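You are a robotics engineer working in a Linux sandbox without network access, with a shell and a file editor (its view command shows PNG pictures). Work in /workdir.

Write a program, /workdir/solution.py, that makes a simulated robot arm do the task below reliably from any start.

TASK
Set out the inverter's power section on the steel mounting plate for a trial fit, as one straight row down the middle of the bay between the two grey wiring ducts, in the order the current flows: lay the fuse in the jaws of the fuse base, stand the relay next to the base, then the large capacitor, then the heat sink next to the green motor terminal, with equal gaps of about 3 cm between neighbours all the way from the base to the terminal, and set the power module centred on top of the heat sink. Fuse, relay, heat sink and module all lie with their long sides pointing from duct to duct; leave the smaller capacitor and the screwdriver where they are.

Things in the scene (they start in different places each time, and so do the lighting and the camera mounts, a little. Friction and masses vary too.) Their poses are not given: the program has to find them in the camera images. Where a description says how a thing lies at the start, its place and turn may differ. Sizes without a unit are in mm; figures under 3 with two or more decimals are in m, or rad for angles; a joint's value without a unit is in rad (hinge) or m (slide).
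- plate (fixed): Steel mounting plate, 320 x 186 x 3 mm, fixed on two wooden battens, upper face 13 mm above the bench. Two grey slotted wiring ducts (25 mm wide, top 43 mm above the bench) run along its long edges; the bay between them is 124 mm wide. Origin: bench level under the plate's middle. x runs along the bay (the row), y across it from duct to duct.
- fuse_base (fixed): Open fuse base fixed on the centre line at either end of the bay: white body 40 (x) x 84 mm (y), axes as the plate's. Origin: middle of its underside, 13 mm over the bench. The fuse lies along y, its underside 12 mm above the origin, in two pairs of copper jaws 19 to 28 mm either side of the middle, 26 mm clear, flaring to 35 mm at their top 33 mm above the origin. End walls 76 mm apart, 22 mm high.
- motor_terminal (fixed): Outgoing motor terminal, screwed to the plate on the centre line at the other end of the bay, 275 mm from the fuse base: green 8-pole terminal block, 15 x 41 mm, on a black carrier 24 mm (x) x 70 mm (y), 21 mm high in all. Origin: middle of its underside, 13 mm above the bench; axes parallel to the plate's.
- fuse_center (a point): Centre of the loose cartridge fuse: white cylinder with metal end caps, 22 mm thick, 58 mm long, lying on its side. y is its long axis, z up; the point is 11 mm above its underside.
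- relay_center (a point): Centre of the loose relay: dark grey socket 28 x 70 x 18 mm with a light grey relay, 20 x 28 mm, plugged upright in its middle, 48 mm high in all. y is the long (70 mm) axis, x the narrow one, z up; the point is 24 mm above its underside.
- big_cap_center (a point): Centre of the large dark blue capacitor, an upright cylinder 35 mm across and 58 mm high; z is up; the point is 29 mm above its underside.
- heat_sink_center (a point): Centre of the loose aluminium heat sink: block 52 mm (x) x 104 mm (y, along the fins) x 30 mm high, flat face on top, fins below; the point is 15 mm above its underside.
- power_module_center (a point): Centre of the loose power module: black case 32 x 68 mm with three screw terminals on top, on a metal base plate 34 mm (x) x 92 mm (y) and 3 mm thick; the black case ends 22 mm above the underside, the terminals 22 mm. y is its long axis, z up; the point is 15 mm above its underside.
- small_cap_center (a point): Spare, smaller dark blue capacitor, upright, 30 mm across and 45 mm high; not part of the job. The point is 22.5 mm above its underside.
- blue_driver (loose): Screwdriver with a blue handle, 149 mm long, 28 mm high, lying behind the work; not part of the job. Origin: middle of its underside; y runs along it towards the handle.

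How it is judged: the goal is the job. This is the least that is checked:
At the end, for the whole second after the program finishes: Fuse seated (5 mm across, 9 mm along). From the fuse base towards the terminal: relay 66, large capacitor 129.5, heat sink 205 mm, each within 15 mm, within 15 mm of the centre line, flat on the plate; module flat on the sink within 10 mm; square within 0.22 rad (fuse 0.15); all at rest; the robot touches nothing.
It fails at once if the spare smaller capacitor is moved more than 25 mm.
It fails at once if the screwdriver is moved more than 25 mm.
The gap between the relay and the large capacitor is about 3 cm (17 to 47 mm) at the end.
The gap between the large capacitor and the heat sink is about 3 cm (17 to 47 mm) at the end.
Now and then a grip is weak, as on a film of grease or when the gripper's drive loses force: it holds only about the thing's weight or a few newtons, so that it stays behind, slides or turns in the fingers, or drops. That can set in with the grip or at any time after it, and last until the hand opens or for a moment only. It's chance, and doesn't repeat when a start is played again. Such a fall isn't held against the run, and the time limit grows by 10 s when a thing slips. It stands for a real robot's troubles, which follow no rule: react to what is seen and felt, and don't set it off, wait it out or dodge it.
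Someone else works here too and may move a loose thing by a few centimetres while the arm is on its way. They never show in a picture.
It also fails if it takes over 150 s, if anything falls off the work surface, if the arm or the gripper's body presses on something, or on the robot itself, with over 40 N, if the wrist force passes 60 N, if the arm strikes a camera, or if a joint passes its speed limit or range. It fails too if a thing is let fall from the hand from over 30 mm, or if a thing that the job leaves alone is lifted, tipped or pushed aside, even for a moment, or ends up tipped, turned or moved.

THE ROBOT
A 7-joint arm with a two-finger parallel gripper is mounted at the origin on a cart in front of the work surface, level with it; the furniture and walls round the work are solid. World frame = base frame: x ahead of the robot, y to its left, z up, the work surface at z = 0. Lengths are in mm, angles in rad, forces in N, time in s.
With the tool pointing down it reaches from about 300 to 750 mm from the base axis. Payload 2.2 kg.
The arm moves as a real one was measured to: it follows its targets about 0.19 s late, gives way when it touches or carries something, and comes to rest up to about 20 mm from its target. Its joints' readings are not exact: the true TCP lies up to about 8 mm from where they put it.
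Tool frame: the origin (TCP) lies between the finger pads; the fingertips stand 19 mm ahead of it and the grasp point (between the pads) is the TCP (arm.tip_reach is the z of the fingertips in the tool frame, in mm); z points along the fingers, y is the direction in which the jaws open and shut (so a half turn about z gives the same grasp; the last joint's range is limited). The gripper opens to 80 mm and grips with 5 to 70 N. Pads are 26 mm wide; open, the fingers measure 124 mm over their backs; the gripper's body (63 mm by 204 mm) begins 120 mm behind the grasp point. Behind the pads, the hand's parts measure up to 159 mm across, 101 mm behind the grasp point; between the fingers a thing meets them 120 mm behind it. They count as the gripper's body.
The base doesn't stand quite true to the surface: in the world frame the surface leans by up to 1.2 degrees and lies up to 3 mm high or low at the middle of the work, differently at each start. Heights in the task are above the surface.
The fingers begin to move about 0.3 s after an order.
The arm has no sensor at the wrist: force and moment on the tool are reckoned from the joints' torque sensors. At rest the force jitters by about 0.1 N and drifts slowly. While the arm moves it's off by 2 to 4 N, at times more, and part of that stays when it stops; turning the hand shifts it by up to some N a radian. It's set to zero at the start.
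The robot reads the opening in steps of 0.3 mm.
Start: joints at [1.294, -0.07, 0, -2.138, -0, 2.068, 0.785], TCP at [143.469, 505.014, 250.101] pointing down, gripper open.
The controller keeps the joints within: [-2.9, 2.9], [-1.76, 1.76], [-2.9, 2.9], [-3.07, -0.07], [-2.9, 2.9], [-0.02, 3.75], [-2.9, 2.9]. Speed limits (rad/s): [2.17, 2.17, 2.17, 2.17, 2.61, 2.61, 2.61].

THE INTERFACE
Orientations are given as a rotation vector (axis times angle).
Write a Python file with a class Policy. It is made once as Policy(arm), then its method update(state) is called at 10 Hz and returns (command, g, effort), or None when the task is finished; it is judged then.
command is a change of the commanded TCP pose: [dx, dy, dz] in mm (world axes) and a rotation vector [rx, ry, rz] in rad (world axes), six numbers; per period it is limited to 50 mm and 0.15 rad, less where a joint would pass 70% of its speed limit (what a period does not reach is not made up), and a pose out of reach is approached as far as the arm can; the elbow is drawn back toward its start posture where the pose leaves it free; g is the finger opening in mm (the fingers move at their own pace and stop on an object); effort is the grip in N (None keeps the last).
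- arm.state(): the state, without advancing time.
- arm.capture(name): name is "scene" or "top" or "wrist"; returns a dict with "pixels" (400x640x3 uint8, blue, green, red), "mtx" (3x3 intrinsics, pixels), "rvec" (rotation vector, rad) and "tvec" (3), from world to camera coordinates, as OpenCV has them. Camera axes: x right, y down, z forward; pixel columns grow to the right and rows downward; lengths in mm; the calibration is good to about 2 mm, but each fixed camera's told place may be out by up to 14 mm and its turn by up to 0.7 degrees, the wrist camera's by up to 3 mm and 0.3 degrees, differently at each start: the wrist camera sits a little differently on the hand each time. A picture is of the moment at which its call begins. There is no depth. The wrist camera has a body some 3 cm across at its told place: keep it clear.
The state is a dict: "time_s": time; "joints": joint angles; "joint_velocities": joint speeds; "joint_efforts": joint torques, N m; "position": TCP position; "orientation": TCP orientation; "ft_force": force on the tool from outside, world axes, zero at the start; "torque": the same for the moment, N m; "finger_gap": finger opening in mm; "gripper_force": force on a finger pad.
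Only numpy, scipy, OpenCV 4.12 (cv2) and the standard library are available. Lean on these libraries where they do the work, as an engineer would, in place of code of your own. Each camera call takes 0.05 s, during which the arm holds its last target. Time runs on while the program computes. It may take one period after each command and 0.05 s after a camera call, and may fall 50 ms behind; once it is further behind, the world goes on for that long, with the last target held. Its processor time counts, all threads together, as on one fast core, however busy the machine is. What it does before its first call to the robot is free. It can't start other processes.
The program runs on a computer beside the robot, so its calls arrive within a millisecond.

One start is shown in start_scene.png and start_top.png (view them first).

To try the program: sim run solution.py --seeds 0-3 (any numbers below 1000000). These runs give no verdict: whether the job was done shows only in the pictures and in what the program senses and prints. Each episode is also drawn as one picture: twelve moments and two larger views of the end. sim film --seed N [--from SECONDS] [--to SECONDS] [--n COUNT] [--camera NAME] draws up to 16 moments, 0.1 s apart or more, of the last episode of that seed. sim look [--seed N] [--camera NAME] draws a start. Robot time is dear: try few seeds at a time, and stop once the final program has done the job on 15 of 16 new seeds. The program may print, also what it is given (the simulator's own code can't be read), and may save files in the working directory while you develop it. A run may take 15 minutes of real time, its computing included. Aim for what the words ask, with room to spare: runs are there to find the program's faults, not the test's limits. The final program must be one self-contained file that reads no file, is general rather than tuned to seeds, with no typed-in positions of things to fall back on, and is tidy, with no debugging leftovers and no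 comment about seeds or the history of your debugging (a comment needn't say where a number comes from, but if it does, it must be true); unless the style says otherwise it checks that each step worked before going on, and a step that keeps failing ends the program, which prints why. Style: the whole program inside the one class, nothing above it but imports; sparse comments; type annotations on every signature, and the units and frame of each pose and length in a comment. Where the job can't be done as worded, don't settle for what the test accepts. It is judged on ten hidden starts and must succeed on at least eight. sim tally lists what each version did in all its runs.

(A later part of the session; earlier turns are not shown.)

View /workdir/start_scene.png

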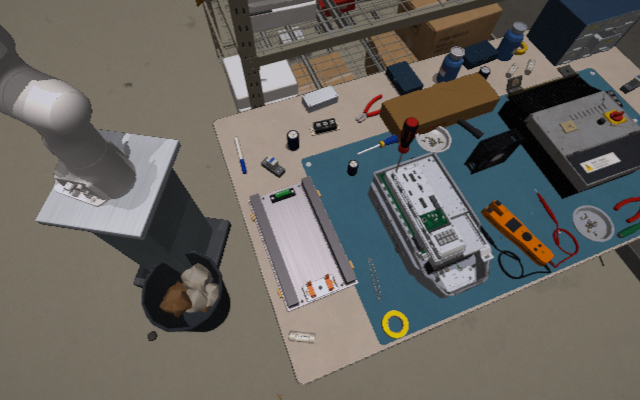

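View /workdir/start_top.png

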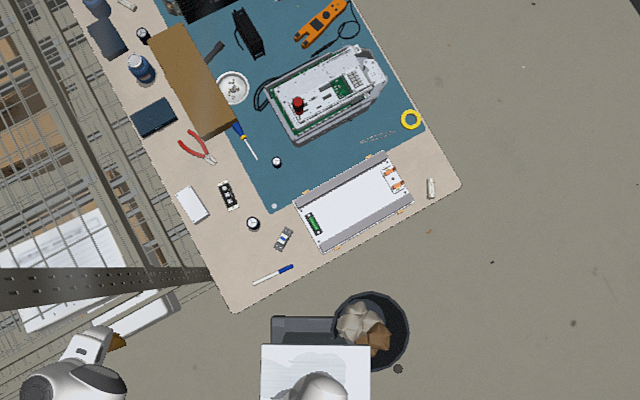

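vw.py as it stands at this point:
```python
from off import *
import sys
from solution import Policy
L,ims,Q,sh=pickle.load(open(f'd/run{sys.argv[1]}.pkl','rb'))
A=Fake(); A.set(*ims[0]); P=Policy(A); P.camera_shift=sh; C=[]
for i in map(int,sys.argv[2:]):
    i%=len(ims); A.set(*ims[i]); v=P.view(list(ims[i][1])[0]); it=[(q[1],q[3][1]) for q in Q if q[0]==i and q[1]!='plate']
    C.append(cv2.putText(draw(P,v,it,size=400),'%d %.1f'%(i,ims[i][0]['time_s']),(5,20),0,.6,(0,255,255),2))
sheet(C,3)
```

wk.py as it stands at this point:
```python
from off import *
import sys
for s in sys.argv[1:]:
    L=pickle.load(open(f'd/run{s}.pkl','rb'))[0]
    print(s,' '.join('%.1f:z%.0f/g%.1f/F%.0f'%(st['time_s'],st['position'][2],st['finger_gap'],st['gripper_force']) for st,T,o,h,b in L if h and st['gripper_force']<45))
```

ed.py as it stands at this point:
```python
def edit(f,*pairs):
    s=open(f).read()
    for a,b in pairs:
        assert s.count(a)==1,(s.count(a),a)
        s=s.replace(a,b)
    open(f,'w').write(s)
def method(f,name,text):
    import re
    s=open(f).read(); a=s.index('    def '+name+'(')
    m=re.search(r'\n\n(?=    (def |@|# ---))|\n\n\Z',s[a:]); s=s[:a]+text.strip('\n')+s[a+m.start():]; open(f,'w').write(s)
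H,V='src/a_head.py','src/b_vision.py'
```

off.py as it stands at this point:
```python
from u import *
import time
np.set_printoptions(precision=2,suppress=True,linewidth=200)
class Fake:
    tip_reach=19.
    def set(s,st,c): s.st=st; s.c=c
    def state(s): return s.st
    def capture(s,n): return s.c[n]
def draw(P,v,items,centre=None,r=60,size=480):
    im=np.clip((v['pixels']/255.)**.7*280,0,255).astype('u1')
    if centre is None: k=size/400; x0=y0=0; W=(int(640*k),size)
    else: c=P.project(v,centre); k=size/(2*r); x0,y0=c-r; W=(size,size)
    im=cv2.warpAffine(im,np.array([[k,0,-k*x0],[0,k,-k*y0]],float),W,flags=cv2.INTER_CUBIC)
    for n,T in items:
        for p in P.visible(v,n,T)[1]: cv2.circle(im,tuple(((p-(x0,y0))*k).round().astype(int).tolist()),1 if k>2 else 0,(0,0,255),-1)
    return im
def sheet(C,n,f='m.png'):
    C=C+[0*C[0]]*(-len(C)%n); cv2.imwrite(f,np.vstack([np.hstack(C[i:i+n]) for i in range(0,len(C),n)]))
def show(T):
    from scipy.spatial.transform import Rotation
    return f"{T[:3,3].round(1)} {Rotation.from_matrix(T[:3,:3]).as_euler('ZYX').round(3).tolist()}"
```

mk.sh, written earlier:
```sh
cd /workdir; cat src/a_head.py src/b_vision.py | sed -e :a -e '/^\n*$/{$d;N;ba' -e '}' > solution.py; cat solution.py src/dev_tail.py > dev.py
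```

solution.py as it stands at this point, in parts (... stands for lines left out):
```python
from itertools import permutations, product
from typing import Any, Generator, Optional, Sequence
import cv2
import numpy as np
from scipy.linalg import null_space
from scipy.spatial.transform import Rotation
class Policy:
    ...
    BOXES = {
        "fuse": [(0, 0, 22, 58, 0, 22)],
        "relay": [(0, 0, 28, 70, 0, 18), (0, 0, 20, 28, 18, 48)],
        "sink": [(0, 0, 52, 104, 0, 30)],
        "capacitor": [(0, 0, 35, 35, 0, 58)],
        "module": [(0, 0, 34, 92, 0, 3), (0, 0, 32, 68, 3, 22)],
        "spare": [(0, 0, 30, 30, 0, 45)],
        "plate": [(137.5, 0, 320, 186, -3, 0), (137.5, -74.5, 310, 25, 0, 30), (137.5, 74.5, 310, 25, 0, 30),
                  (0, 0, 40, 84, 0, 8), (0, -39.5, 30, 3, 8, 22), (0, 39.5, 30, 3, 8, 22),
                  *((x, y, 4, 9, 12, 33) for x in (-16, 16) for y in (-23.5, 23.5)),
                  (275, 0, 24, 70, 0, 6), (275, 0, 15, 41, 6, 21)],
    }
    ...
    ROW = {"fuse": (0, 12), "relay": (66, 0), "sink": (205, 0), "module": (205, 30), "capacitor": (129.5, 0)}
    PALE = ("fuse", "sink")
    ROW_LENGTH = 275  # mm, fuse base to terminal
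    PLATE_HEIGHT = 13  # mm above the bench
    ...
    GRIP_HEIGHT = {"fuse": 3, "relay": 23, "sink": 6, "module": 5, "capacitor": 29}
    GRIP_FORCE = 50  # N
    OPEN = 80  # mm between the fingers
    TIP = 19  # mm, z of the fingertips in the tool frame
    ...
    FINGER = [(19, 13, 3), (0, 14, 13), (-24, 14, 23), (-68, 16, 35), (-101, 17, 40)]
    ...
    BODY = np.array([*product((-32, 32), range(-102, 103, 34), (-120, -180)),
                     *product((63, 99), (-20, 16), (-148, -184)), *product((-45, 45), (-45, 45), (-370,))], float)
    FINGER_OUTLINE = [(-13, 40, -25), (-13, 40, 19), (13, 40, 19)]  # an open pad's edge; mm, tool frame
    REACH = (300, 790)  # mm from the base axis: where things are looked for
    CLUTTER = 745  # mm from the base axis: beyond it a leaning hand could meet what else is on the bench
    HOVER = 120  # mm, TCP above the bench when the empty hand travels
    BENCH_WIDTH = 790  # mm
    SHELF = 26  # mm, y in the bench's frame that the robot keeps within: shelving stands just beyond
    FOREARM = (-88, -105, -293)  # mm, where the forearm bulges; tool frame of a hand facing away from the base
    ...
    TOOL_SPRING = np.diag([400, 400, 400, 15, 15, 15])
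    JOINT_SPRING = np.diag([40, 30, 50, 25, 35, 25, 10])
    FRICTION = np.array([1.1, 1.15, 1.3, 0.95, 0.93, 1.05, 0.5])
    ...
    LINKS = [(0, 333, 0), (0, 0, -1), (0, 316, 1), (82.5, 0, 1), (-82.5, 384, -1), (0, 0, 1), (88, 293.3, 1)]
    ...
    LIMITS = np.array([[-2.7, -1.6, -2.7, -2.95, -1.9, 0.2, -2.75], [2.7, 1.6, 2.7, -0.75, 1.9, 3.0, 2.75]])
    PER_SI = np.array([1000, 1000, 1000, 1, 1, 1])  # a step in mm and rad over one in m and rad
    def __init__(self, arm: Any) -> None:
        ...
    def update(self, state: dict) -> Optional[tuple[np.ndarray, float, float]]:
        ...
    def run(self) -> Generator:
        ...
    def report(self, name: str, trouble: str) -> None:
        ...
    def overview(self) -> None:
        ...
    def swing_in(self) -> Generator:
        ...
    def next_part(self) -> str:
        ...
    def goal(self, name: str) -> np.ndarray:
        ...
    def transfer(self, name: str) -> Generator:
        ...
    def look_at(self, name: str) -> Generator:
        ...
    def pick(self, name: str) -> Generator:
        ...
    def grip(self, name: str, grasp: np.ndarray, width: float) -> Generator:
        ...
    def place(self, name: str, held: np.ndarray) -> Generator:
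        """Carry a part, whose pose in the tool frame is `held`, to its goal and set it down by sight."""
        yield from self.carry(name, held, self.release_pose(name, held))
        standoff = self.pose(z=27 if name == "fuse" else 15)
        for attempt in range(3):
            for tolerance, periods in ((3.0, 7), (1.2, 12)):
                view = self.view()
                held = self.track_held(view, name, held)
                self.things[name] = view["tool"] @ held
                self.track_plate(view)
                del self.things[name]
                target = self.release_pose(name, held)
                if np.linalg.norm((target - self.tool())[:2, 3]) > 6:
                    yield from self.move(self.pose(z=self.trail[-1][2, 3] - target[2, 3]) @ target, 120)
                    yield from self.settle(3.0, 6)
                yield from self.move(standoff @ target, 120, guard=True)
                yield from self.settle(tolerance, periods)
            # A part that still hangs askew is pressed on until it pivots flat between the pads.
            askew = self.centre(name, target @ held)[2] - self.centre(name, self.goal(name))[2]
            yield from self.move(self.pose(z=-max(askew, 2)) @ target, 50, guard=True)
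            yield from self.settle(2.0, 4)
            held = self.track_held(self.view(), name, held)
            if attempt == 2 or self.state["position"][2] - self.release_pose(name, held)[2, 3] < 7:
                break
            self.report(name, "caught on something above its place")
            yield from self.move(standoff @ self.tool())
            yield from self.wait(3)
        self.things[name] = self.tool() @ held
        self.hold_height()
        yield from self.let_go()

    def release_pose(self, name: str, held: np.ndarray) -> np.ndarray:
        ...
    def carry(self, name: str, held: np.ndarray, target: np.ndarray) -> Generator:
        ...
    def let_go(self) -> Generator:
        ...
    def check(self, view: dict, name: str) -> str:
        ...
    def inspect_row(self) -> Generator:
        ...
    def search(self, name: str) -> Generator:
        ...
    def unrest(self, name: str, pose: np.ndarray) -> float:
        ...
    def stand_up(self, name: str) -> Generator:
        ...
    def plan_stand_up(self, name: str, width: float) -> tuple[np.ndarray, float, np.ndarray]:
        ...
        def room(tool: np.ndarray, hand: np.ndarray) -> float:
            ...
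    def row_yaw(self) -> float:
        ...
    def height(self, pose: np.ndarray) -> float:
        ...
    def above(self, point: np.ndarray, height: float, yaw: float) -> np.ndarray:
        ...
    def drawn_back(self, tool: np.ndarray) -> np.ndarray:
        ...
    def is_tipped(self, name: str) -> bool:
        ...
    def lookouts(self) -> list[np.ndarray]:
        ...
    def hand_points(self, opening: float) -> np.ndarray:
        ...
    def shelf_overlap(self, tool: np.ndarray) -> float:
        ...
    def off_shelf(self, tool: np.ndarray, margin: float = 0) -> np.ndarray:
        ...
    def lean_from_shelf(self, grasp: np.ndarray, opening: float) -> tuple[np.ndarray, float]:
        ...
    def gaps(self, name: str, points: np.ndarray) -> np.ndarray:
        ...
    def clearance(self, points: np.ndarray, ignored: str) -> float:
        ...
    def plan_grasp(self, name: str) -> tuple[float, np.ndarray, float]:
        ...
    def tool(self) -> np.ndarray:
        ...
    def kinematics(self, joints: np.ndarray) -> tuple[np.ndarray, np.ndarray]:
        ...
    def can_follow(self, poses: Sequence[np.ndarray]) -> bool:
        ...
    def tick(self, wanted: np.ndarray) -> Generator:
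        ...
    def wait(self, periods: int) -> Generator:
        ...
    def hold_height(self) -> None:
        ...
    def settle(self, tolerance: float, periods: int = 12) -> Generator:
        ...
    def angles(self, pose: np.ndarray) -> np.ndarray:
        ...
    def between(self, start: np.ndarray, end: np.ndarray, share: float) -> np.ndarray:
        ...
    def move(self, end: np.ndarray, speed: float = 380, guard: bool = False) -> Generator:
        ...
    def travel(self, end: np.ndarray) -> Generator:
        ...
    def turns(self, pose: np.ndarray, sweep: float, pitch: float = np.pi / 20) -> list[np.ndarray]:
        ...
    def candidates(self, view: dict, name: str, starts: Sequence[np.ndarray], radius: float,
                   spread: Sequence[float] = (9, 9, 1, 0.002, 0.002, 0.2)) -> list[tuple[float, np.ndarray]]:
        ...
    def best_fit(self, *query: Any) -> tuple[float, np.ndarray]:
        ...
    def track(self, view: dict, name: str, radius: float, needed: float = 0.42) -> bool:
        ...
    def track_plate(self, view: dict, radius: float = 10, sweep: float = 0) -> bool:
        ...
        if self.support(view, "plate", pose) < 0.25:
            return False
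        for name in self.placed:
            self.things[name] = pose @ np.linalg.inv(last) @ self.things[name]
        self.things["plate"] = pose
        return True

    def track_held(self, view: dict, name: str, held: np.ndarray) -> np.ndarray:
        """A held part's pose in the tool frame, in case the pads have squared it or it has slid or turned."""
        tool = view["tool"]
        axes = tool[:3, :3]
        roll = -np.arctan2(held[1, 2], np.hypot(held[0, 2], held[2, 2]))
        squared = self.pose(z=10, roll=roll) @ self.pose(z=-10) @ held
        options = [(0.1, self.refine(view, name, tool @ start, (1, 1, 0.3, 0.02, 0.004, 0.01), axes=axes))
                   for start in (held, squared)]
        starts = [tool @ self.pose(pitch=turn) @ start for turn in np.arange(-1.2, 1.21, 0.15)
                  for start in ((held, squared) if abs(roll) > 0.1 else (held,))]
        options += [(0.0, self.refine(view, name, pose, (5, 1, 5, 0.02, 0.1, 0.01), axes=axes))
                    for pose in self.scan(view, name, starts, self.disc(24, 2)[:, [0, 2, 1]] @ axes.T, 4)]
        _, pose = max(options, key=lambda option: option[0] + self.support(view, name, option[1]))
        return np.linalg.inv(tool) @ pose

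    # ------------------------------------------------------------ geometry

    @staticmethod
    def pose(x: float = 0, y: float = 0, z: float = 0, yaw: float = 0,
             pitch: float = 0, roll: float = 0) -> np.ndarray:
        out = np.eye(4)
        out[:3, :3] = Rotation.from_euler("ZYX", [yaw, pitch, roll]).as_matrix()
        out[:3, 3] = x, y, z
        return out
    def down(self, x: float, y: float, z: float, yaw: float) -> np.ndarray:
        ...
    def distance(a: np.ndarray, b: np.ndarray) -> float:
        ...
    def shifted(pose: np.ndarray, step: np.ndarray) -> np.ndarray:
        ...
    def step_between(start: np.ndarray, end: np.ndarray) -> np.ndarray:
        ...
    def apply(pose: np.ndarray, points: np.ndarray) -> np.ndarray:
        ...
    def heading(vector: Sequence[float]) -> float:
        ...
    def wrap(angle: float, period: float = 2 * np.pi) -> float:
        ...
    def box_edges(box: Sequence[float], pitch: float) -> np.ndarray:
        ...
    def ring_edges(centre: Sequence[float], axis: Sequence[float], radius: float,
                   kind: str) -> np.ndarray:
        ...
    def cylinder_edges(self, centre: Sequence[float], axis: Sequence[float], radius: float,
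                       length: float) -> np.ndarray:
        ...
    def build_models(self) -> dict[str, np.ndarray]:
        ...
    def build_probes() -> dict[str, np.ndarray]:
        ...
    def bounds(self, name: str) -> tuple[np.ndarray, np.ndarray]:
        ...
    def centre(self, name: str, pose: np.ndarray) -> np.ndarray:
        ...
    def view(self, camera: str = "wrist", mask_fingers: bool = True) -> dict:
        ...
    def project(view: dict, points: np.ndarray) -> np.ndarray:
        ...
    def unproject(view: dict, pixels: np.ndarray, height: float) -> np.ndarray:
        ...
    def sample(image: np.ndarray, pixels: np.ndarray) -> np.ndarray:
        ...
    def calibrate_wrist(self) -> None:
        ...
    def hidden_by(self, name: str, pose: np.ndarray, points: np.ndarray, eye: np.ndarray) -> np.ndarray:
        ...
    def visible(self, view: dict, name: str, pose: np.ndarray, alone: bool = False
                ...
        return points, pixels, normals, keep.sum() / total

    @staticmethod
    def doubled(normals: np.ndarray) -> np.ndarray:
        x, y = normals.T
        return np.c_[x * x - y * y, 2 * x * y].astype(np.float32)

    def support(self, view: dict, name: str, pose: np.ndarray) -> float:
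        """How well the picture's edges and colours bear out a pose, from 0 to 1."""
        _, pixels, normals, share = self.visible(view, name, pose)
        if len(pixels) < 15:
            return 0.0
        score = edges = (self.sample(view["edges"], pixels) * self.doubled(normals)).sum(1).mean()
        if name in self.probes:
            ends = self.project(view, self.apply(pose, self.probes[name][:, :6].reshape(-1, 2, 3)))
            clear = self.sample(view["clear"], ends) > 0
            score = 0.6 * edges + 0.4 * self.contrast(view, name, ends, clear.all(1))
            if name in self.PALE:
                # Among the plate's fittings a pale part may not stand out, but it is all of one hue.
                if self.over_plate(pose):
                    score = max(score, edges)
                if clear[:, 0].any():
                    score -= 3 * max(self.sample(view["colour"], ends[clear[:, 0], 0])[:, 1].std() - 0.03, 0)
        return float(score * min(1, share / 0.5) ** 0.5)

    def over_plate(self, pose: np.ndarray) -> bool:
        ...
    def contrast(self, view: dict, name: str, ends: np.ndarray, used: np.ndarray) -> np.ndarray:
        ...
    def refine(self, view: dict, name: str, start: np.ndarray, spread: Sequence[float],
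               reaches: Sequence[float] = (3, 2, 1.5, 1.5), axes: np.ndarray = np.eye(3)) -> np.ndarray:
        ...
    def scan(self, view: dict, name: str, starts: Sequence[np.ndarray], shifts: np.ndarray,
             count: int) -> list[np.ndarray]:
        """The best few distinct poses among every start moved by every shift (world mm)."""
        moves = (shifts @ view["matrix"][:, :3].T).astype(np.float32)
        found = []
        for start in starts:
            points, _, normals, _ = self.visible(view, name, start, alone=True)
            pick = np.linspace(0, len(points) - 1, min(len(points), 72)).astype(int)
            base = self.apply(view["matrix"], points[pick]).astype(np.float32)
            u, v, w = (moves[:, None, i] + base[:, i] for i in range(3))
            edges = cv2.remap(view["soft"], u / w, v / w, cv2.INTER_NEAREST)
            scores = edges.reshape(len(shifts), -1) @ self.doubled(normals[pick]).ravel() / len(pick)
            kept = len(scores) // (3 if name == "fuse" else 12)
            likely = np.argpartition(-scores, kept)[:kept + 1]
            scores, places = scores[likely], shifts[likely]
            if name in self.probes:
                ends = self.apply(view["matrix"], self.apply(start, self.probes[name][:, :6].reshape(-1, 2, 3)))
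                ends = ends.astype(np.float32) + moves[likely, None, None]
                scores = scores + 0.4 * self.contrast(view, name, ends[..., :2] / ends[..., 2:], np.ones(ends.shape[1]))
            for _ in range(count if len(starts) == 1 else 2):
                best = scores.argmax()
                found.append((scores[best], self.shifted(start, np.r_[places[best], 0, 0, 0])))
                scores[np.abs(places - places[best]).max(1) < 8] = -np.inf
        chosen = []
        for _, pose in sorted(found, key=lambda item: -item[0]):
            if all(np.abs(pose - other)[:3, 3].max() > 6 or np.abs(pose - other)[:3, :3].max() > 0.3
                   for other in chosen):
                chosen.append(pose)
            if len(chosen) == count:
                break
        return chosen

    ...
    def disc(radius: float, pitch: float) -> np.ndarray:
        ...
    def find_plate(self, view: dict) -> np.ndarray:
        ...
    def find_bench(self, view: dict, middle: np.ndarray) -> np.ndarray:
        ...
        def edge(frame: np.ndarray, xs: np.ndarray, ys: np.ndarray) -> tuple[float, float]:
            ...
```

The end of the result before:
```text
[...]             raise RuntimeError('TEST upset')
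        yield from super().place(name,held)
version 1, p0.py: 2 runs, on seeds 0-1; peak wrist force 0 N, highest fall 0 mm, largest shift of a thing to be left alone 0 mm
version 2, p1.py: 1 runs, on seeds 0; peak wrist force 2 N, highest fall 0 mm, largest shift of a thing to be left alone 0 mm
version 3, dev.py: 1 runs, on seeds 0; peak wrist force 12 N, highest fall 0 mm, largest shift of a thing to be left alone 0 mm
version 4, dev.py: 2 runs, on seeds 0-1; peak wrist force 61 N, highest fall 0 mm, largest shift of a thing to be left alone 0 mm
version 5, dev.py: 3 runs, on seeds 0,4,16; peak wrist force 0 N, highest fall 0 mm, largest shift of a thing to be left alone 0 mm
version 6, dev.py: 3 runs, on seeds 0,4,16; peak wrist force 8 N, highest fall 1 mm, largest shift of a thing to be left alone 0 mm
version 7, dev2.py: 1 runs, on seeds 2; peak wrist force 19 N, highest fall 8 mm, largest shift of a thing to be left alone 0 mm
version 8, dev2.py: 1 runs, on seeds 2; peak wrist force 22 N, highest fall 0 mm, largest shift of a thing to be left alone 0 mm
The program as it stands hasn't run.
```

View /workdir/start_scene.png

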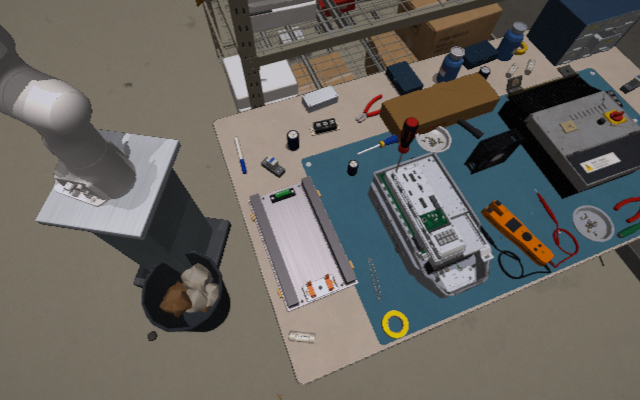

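```bash
cd /workdir && export OMP_NUM_THREADS=1 && grep -n "held\|GRIP\|LETGO" d/runA.txt | cut -c1-200 | head -50; python3 vw.py A 4 5 6 38 39 40; python3 wk.py A 0 4 16 1
```

View /workdir/m.png

```text
A 13.7:z100/g21.2/F4
0 62.8:z59/g31.5/F28 62.9:z62/g34.0/F4
4 12.4:z32/g19.4/F19 12.5:z33/g20.2/F13 12.6:z38/g20.2/F13 12.7:z46/g20.2/F13 12.8:z59/g20.2/F13 12.9:z73/g20.2/F13 13.0:z87/g20.2/F13 13.1:z97/g20.2/F13 13.2:z100/g20.2/F13 13.3:z96/g20.2/F13 13.4:z89/g20.2/F13 13.5:z80/g20.2/F13 13.6:z70/g20.2/F13 13.7:z58/g20.2/F13 13.8:z47/g20.2/F13 13.9:z37/g20.2/F13 14.0:z31/g20.2/F13
16 27.2:z46/g19.4/F21 27.3:z49/g20.7/F3
1 84.0:z72/g30.0/F41 84.1:z72/g30.0/F41 84.2:z72/g30.0/F41 84.3:z74/g30.0/F41 84.4:z79/g30.0/F41 84.5:z85/g30.0/F41 84.6:z93/g30.0/F41 84.7:z97/g30.0/F41 84.8:z99/g30.0/F41 84.9:z100/g30.0/F41 85.0:z99/g30.0/F41 85.1:z99/g30.0/F41 85.2:z98/g30.0/F41 85.3:z96/g30.0/F41 85.4:z92/g30.0/F41 85.5:z87/g30.0/F41 85.6:z85/g30.0/F41 85.7:z85/g30.0/F41 85.8:z86/g30.0/F41 85.9:z86/g30.0/F41 86.0:z86/g30.0/F41 86.1:z87/g30.0/F41 86.3:z87/g30.0/F41 86.4:z87/g30.0/F41 86.5:z87/g30.0/F41 86.6:z87/g30.0/F41 86.7:z86/g30.0/F41 86.8:z85/g30.0/F41 86.9:z81/g30.0/F41 87.0:z77/g30.0/F41 87.1:z73/g30.0/F41 87.2:z71/g30.0/F41 87.3:z71/g30.0/F41 87.4:z71/g30.0/F41
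grep: d/runA.txt: No such file or directory
```

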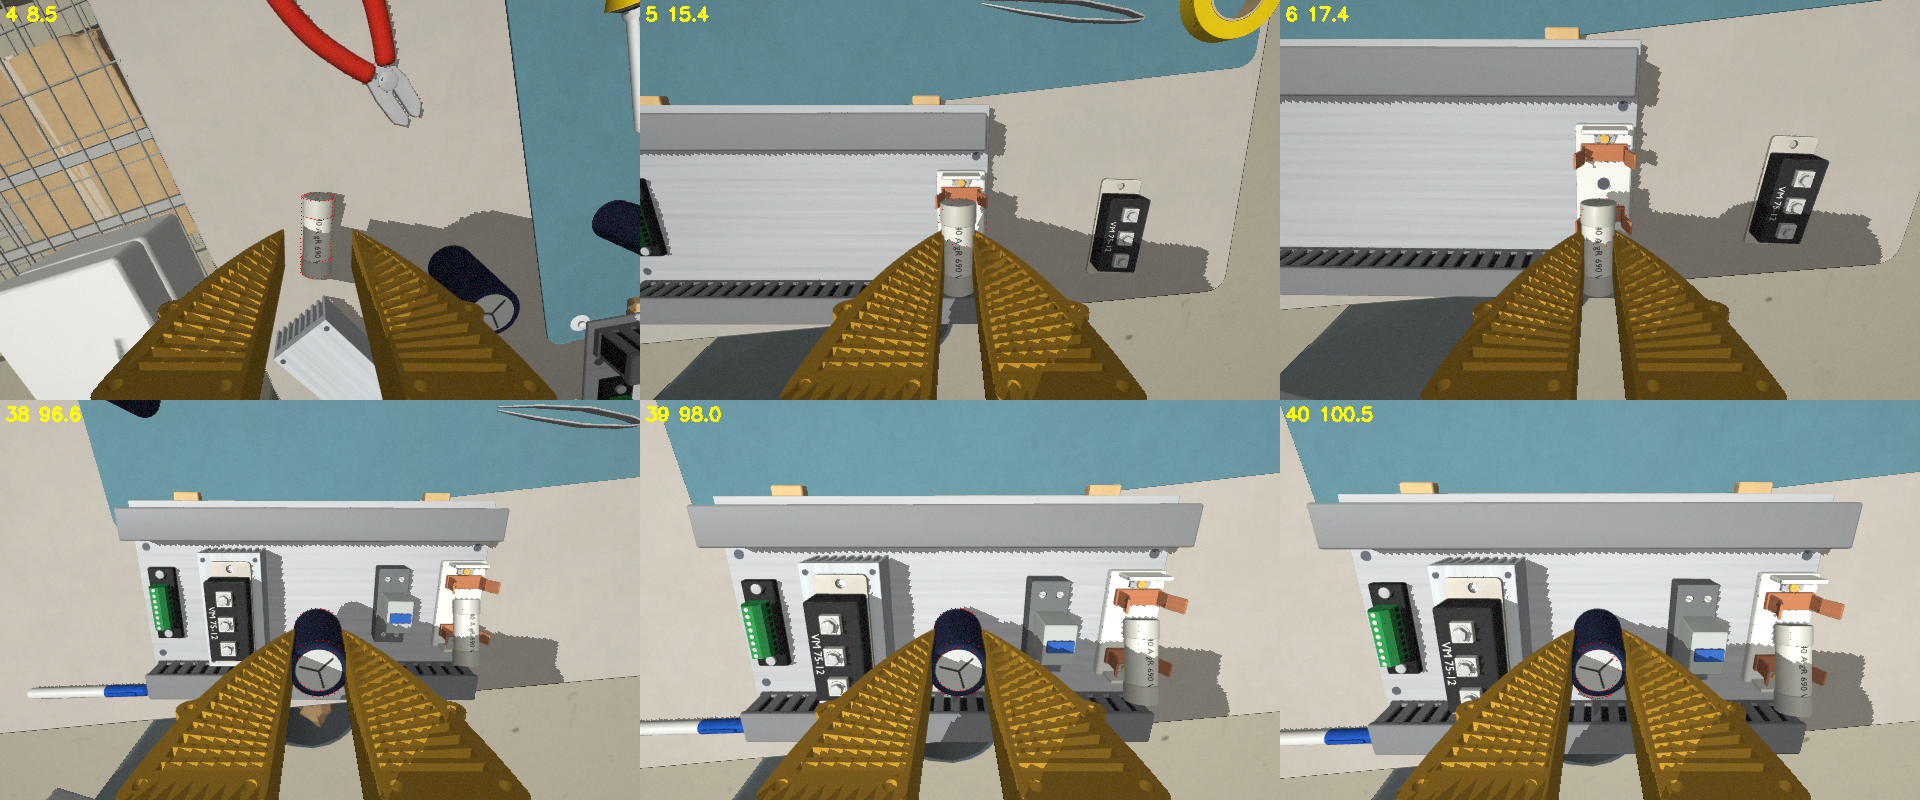

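```bash
cd /workdir && export OMP_NUM_THREADS=1 && cat > e.py <<'E'
from ed import *
method(H,'track_held','''
    def track_held(self, view: dict, name: str, held: np.ndarray) -> np.ndarray:
        """A held part's pose in the tool frame: the pads may have squared it, or it may have slid down or pivoted."""
        tool = view["tool"]
        axes = tool[:3, :3]
        pad, from_pad = self.pose(z=10), self.pose(z=-10)
        roll = -np.arctan2(held[1, 2], np.hypot(held[0, 2], held[2, 2]))
        grips = [held, pad @ self.pose(roll=roll) @ from_pad @ held] if abs(roll) > 0.02 else [held]
        options = [(0.0, self.refine(view, name, tool @ grip, (1, 1, 0.3, 0.02, 0.004, 0.01), axes=axes))
                   for grip in grips]
        slides = np.array([*product(range(-6, 7, 2), (-1, 1), range(-8, 19, 2))]) @ axes.T
        for grip, turns in product(grips, ([0], np.arange(-0.45, 0.46, 0.09), np.arange(-1.2, 1.21, 0.12))):
            starts = [tool @ pad @ self.pose(pitch=turn) @ from_pad @ grip for turn in turns]
            pose = self.scan(view, name, starts, slides, 1)[0]
            pose = self.refine(view, name, pose, (2, 1, 3, 0.02, 0.06 if any(turns) else 0.004, 0.01), axes=axes)
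            options.append((0.06 + 0.25 * np.linalg.norm(self.step_between(tool @ grip, pose)[3:]), pose))
        _, pose = max(options, key=lambda option: self.support(view, name, option[1], colours=False) - option[0])
        return np.linalg.inv(tool) @ pose
''')
edit(V,('def support(self, view: dict, name: str, pose: np.ndarray) -> float:','def support(self, view: dict, name: str, pose: np.ndarray, colours: bool = True) -> float:'),
("""mean()
        if name in self.probes:""","""mean()
        if colours and name in self.probes:"""))
E
python3 e.py; sh mk.sh; cat > t9.py <<'E'
from off import *
import sys
from solution import Policy
C=[]
for r in sys.argv[1:]:
  L,ims,Q,sh=pickle.load(open(f'd/run{r}.pkl','rb'))
  A=Fake(); A.set(*ims[0]); P=Policy(A); P.camera_shift=sh; last=(-9,None)
  for i,n,rad,b,th,h in Q:
    if rad!=-1: continue
    if last[0]==i-1: h=last[1]
    A.set(*ims[i]); v=P.view(); P.things=dict(th); t=time.time(); o=P.track_held(v,n,h); t=time.time()-t
    d=P.step_between(h,o)
    print(r,i,n,'%.2f -> %.2f'%(P.support(v,n,v['tool']@h,False),P.support(v,n,v['tool']@o,False)),show(o),'%.2fs'%t, '***' if abs(d[:3]).max()>2.5 else '')
    if last[0]!=i-1 or abs(d[:3]).max()>2.5: C.append(cv2.putText(draw(P,v,[(n,v['tool']@o)],v['tool'][:3,3]-(0,0,15),75,320),f'{r} {i}',(5,20),0,.6,(0,255,255),2))
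    last=(i,o)
sheet(C,6)
E
python3 t9.py A 0 4 16
```

View /workdir/m.png

```text
A 5 fuse 0.14 -> 0.59 [ 1.6  0.1 27.5] [1.574, 0.002, 3.093] 0.03s ***
A 6 fuse 0.57 -> 0.59 [ 1.7  0.  27.5] [1.572, 0.002, 3.093] 0.03s 
A 7 fuse 0.55 -> 0.55 [ 1.6 -0.  27.5] [1.572, 0.002, 3.093] 0.04s 
A 8 fuse 0.58 -> 0.60 [ 1.7 -0.2 27.4] [1.571, 0.003, 3.093] 0.03s 
A 9 fuse 0.50 -> 0.46 [ 1.6  0.1 27.4] [1.572, 0.002, 3.093] 0.03s 
A 10 fuse 0.58 -> 0.59 [ 1.6 -0.  27.4] [1.572, 0.002, 3.093] 0.03s 
A 14 relay 0.69 -> 0.75 [ 0.6  0.1 41.9] [1.57, 0.001, -3.134] 0.04s 
A 15 relay 0.76 -> 0.76 [ 0.6  0.1 42. ] [1.571, -0.0, -3.134] 0.03s 
A 16 relay 0.73 -> 0.73 [ 0.5  0.1 42. ] [1.572, -0.0, -3.135] 0.03s 
A 20 relay 0.56 -> 0.75 [ 1.5  0.5 41.7] [1.569, 0.015, -3.135] 0.03s 
A 21 relay 0.80 -> 0.80 [ 1.4  0.4 41.8] [1.569, 0.014, -3.136] 0.03s 
A 22 relay 0.73 -> 0.73 [ 1.2  0.5 41.8] [1.568, 0.015, -3.138] 0.03s 
A 26 sink 0.68 -> 0.74 [-0.7  1.3 25.6] [1.57, 0.078, 3.115] 0.05s 
A 27 sink 0.69 -> 0.69 [-0.7  0.8 25.3] [1.57, 0.066, 3.116] 0.05s 
A 28 sink 0.72 -> 0.71 [-0.4  0.8 25.4] [1.569, 0.066, 3.12] 0.06s 
A 32 module 0.69 -> 0.74 [ 0.5 -0.  24. ] [1.57, 0.009, -3.14] 0.04s 
A 33 module 0.78 -> 0.78 [ 0.4 -0.1 24.1] [1.57, 0.005, -3.141] 0.04s 
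A 34 module 0.65 -> 0.78 [-1.3 -0.3 29.5] [1.568, -0.006, -3.141] 0.05s ***
A 38 capacitor 0.72 -> 0.87 [-0.4  0.1 52.4] [0.065, 0.05, -3.14] 0.03s ***
A 39 capacitor 0.83 -> 0.83 [-0.4  0.  52.5] [0.065, 0.05, -3.14] 0.03s 
A 40 capacitor 0.70 -> 0.70 [-0.5  0.  52.5] [0.065, 0.05, -3.138] 0.04s 
A 54 fuse 0.35 -> 0.61 [-1.2 -1.3 23.6] [-1.564, 0.013, -3.138] 0.03s 
A 55 fuse 0.61 -> 0.64 [-1.2 -1.  23.5] [-1.564, 0.015, -3.137] 0.03s 
0 5 fuse 0.55 -> 0.61 [ 1.1  0.2 21.7] [-1.574, -0.007, 3.138] 0.03s 
0 6 fuse 0.64 -> 0.64 [ 1.2  0.2 21.8] [-1.575, -0.007, 3.137] 0.03s 
0 7 fuse 0.63 -> 0.63 [ 1.1  0.1 21.7] [-1.575, -0.008, 3.137] 0.03s 
0 11 relay 0.56 -> 0.69 [-1.1 -0.2 41.4] [-1.572, 0.006, -3.141] 0.04s 
0 12 relay 0.72 -> 0.72 [-1.2 -0.3 41.5] [-1.571, 0.008, -3.14] 0.04s 
0 13 relay 0.67 -> 0.68 [-1.4 -0.2 41.6] [-1.57, 0.008, -3.137] 0.03s 
0 17 sink 0.70 -> 0.77 [-0.9  2.5 28. ] [1.569, 0.142, 3.129] 0.06s 
0 18 sink 0.78 -> 0.79 [-0.7  2.6 27.8] [1.569, 0.145, 3.131] 0.06s 
0 19 sink 0.76 -> 0.76 [-0.7  2.6 27.7] [1.568, 0.143, 3.132] 0.06s 
0 23 module 0.64 -> 0.77 [-0.7 -0.5 23.7] [1.562, -0.027, -3.132] 0.05s 
0 24 module 0.78 -> 0.78 [-0.6 -0.7 23.8] [1.563, -0.037, -3.131] 0.09s 
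0 25 module 0.75 -> 0.75 [-0.6 -0.3 23.8] [1.56, -0.02, -3.128] 0.09s 
0 29 capacitor 0.63 -> 0.81 [-1.6 -0.4 57.1] [0.348, 0.039, -3.117] 0.04s ***
0 30 capacitor 0.74 -> 0.74 [-1.5 -0.3 57.1] [0.347, 0.039, -3.119] 0.03s 
0 31 capacitor 0.61 -> 0.61 [-1.6 -0.1 57. ] [0.347, 0.039, -3.122] 0.04s 
4 8 fuse 0.31 -> 0.47 [ 0.1 -0.  21.1] [1.57, 0.006, -3.133] 0.03s 
4 9 fuse 0.51 -> 0.67 [-1.5 -0.2 26.5] [1.572, 0.003, -3.133] 0.03s ***
4 10 fuse 0.57 -> 0.58 [-1.6 -0.3 26.5] [1.572, 0.003, -3.133] 0.03s 
4 14 relay 0.56 -> 0.70 [-1.4  0.1 42.3] [-1.573, -0.009, -3.141] 0.04s 
4 15 relay 0.71 -> 0.72 [-1.5  0.  42.4] [-1.573, -0.009, -3.138] 0.04s 
4 16 relay 0.70 -> 0.70 [-1.7  0.  42.4] [-1.573, -0.008, -3.134] 0.04s 
4 20 sink 0.67 -> 0.71 [-0.8  4.3 30.6] [1.564, 0.242, 3.092] 0.07s 
4 21 sink 0.72 -> 0.72 [-0.7  4.3 30.6] [1.564, 0.242, 3.093] 0.06s 
4 22 sink 0.72 -> 0.73 [-0.7  4.3 30.3] [1.563, 0.243, 3.091] 0.07s 
4 26 module 0.73 -> 0.74 [ 1.4  0.  23.1] [1.57, 0.009, 3.135] 0.04s 
4 27 module 0.80 -> 0.80 [ 1.5  0.  23.1] [1.569, 0.009, 3.134] 0.04s 
4 28 module 0.68 -> 0.84 [ 1.1  0.  20.9] [1.571, 0.012, 3.082] 0.04s 
4 32 capacitor 0.70 -> 0.84 [-1.5  0.1 54.1] [0.455, 0.024, -3.133] 0.03s ***
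4 33 capacitor 0.83 -> 0.83 [-1.4  0.1 54.1] [0.456, 0.024, -3.133] 0.03s 
4 34 capacitor 0.65 -> 0.65 [-1.5  0.3 54.1] [0.456, 0.025, -3.136] 0.03s 
16 5 fuse 0.30 -> 0.60 [ 0.4  1.3 28.6] [1.568, 0.0, 3.082] 0.06s ***
16 6 fuse 0.28 -> 0.44 [ 1.   0.7 28.7] [1.566, 0.002, 3.082] 0.04s 
16 7 fuse 0.43 -> 0.48 [ 1.1  0.1 28.8] [1.565, 0.004, 3.083] 0.03s 
16 11 relay 0.35 -> 0.67 [-1.5  0.3 47.7] [1.569, 0.008, 3.118] 0.04s ***
16 12 relay 0.70 -> 0.70 [-1.7  0.2 47.7] [1.568, 0.008, 3.116] 0.04s 
16 13 relay 0.68 -> 0.69 [-1.9  0.1 47.7] [1.568, 0.007, 3.114] 0.04s 
16 17 sink 0.58 -> 0.76 [ 0.3  0.  25.1] [1.569, 0.011, 3.128] 0.03s 
16 18 sink 0.70 -> 0.73 [ 0.2  0.3 24.8] [1.569, 0.018, 3.124] 0.03s 
16 19 sink 0.70 -> 0.70 [ 0.3  0.2 24.8] [1.568, 0.016, 3.125] 0.03s 
16 23 module 0.31 -> 0.57 [ 3.1  4.2 28.3] [-1.555, -0.275, 3.044] 0.08s 
16 24 module 0.56 -> 0.58 [ 3.1  3.5 28.4] [-1.552, -0.299, 3.043] 0.08s 
16 25 module 0.51 -> 0.51 [ 3.   3.6 28.4] [-1.553, -0.311, 3.043] 0.08s 
16 29 capacitor 0.74 -> 0.73 [ 0.5  0.5 47.9] [0.469, 0.007, 3.127] 0.03s 
16 30 capacitor 0.69 -> 0.68 [ 0.4  0.5 47.9] [0.47, 0.006, 3.125] 0.03s 
16 31 capacitor 0.72 -> 0.70 [ 0.4  0.6 48. ] [0.47, 0.005, 3.125] 0.03s
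```

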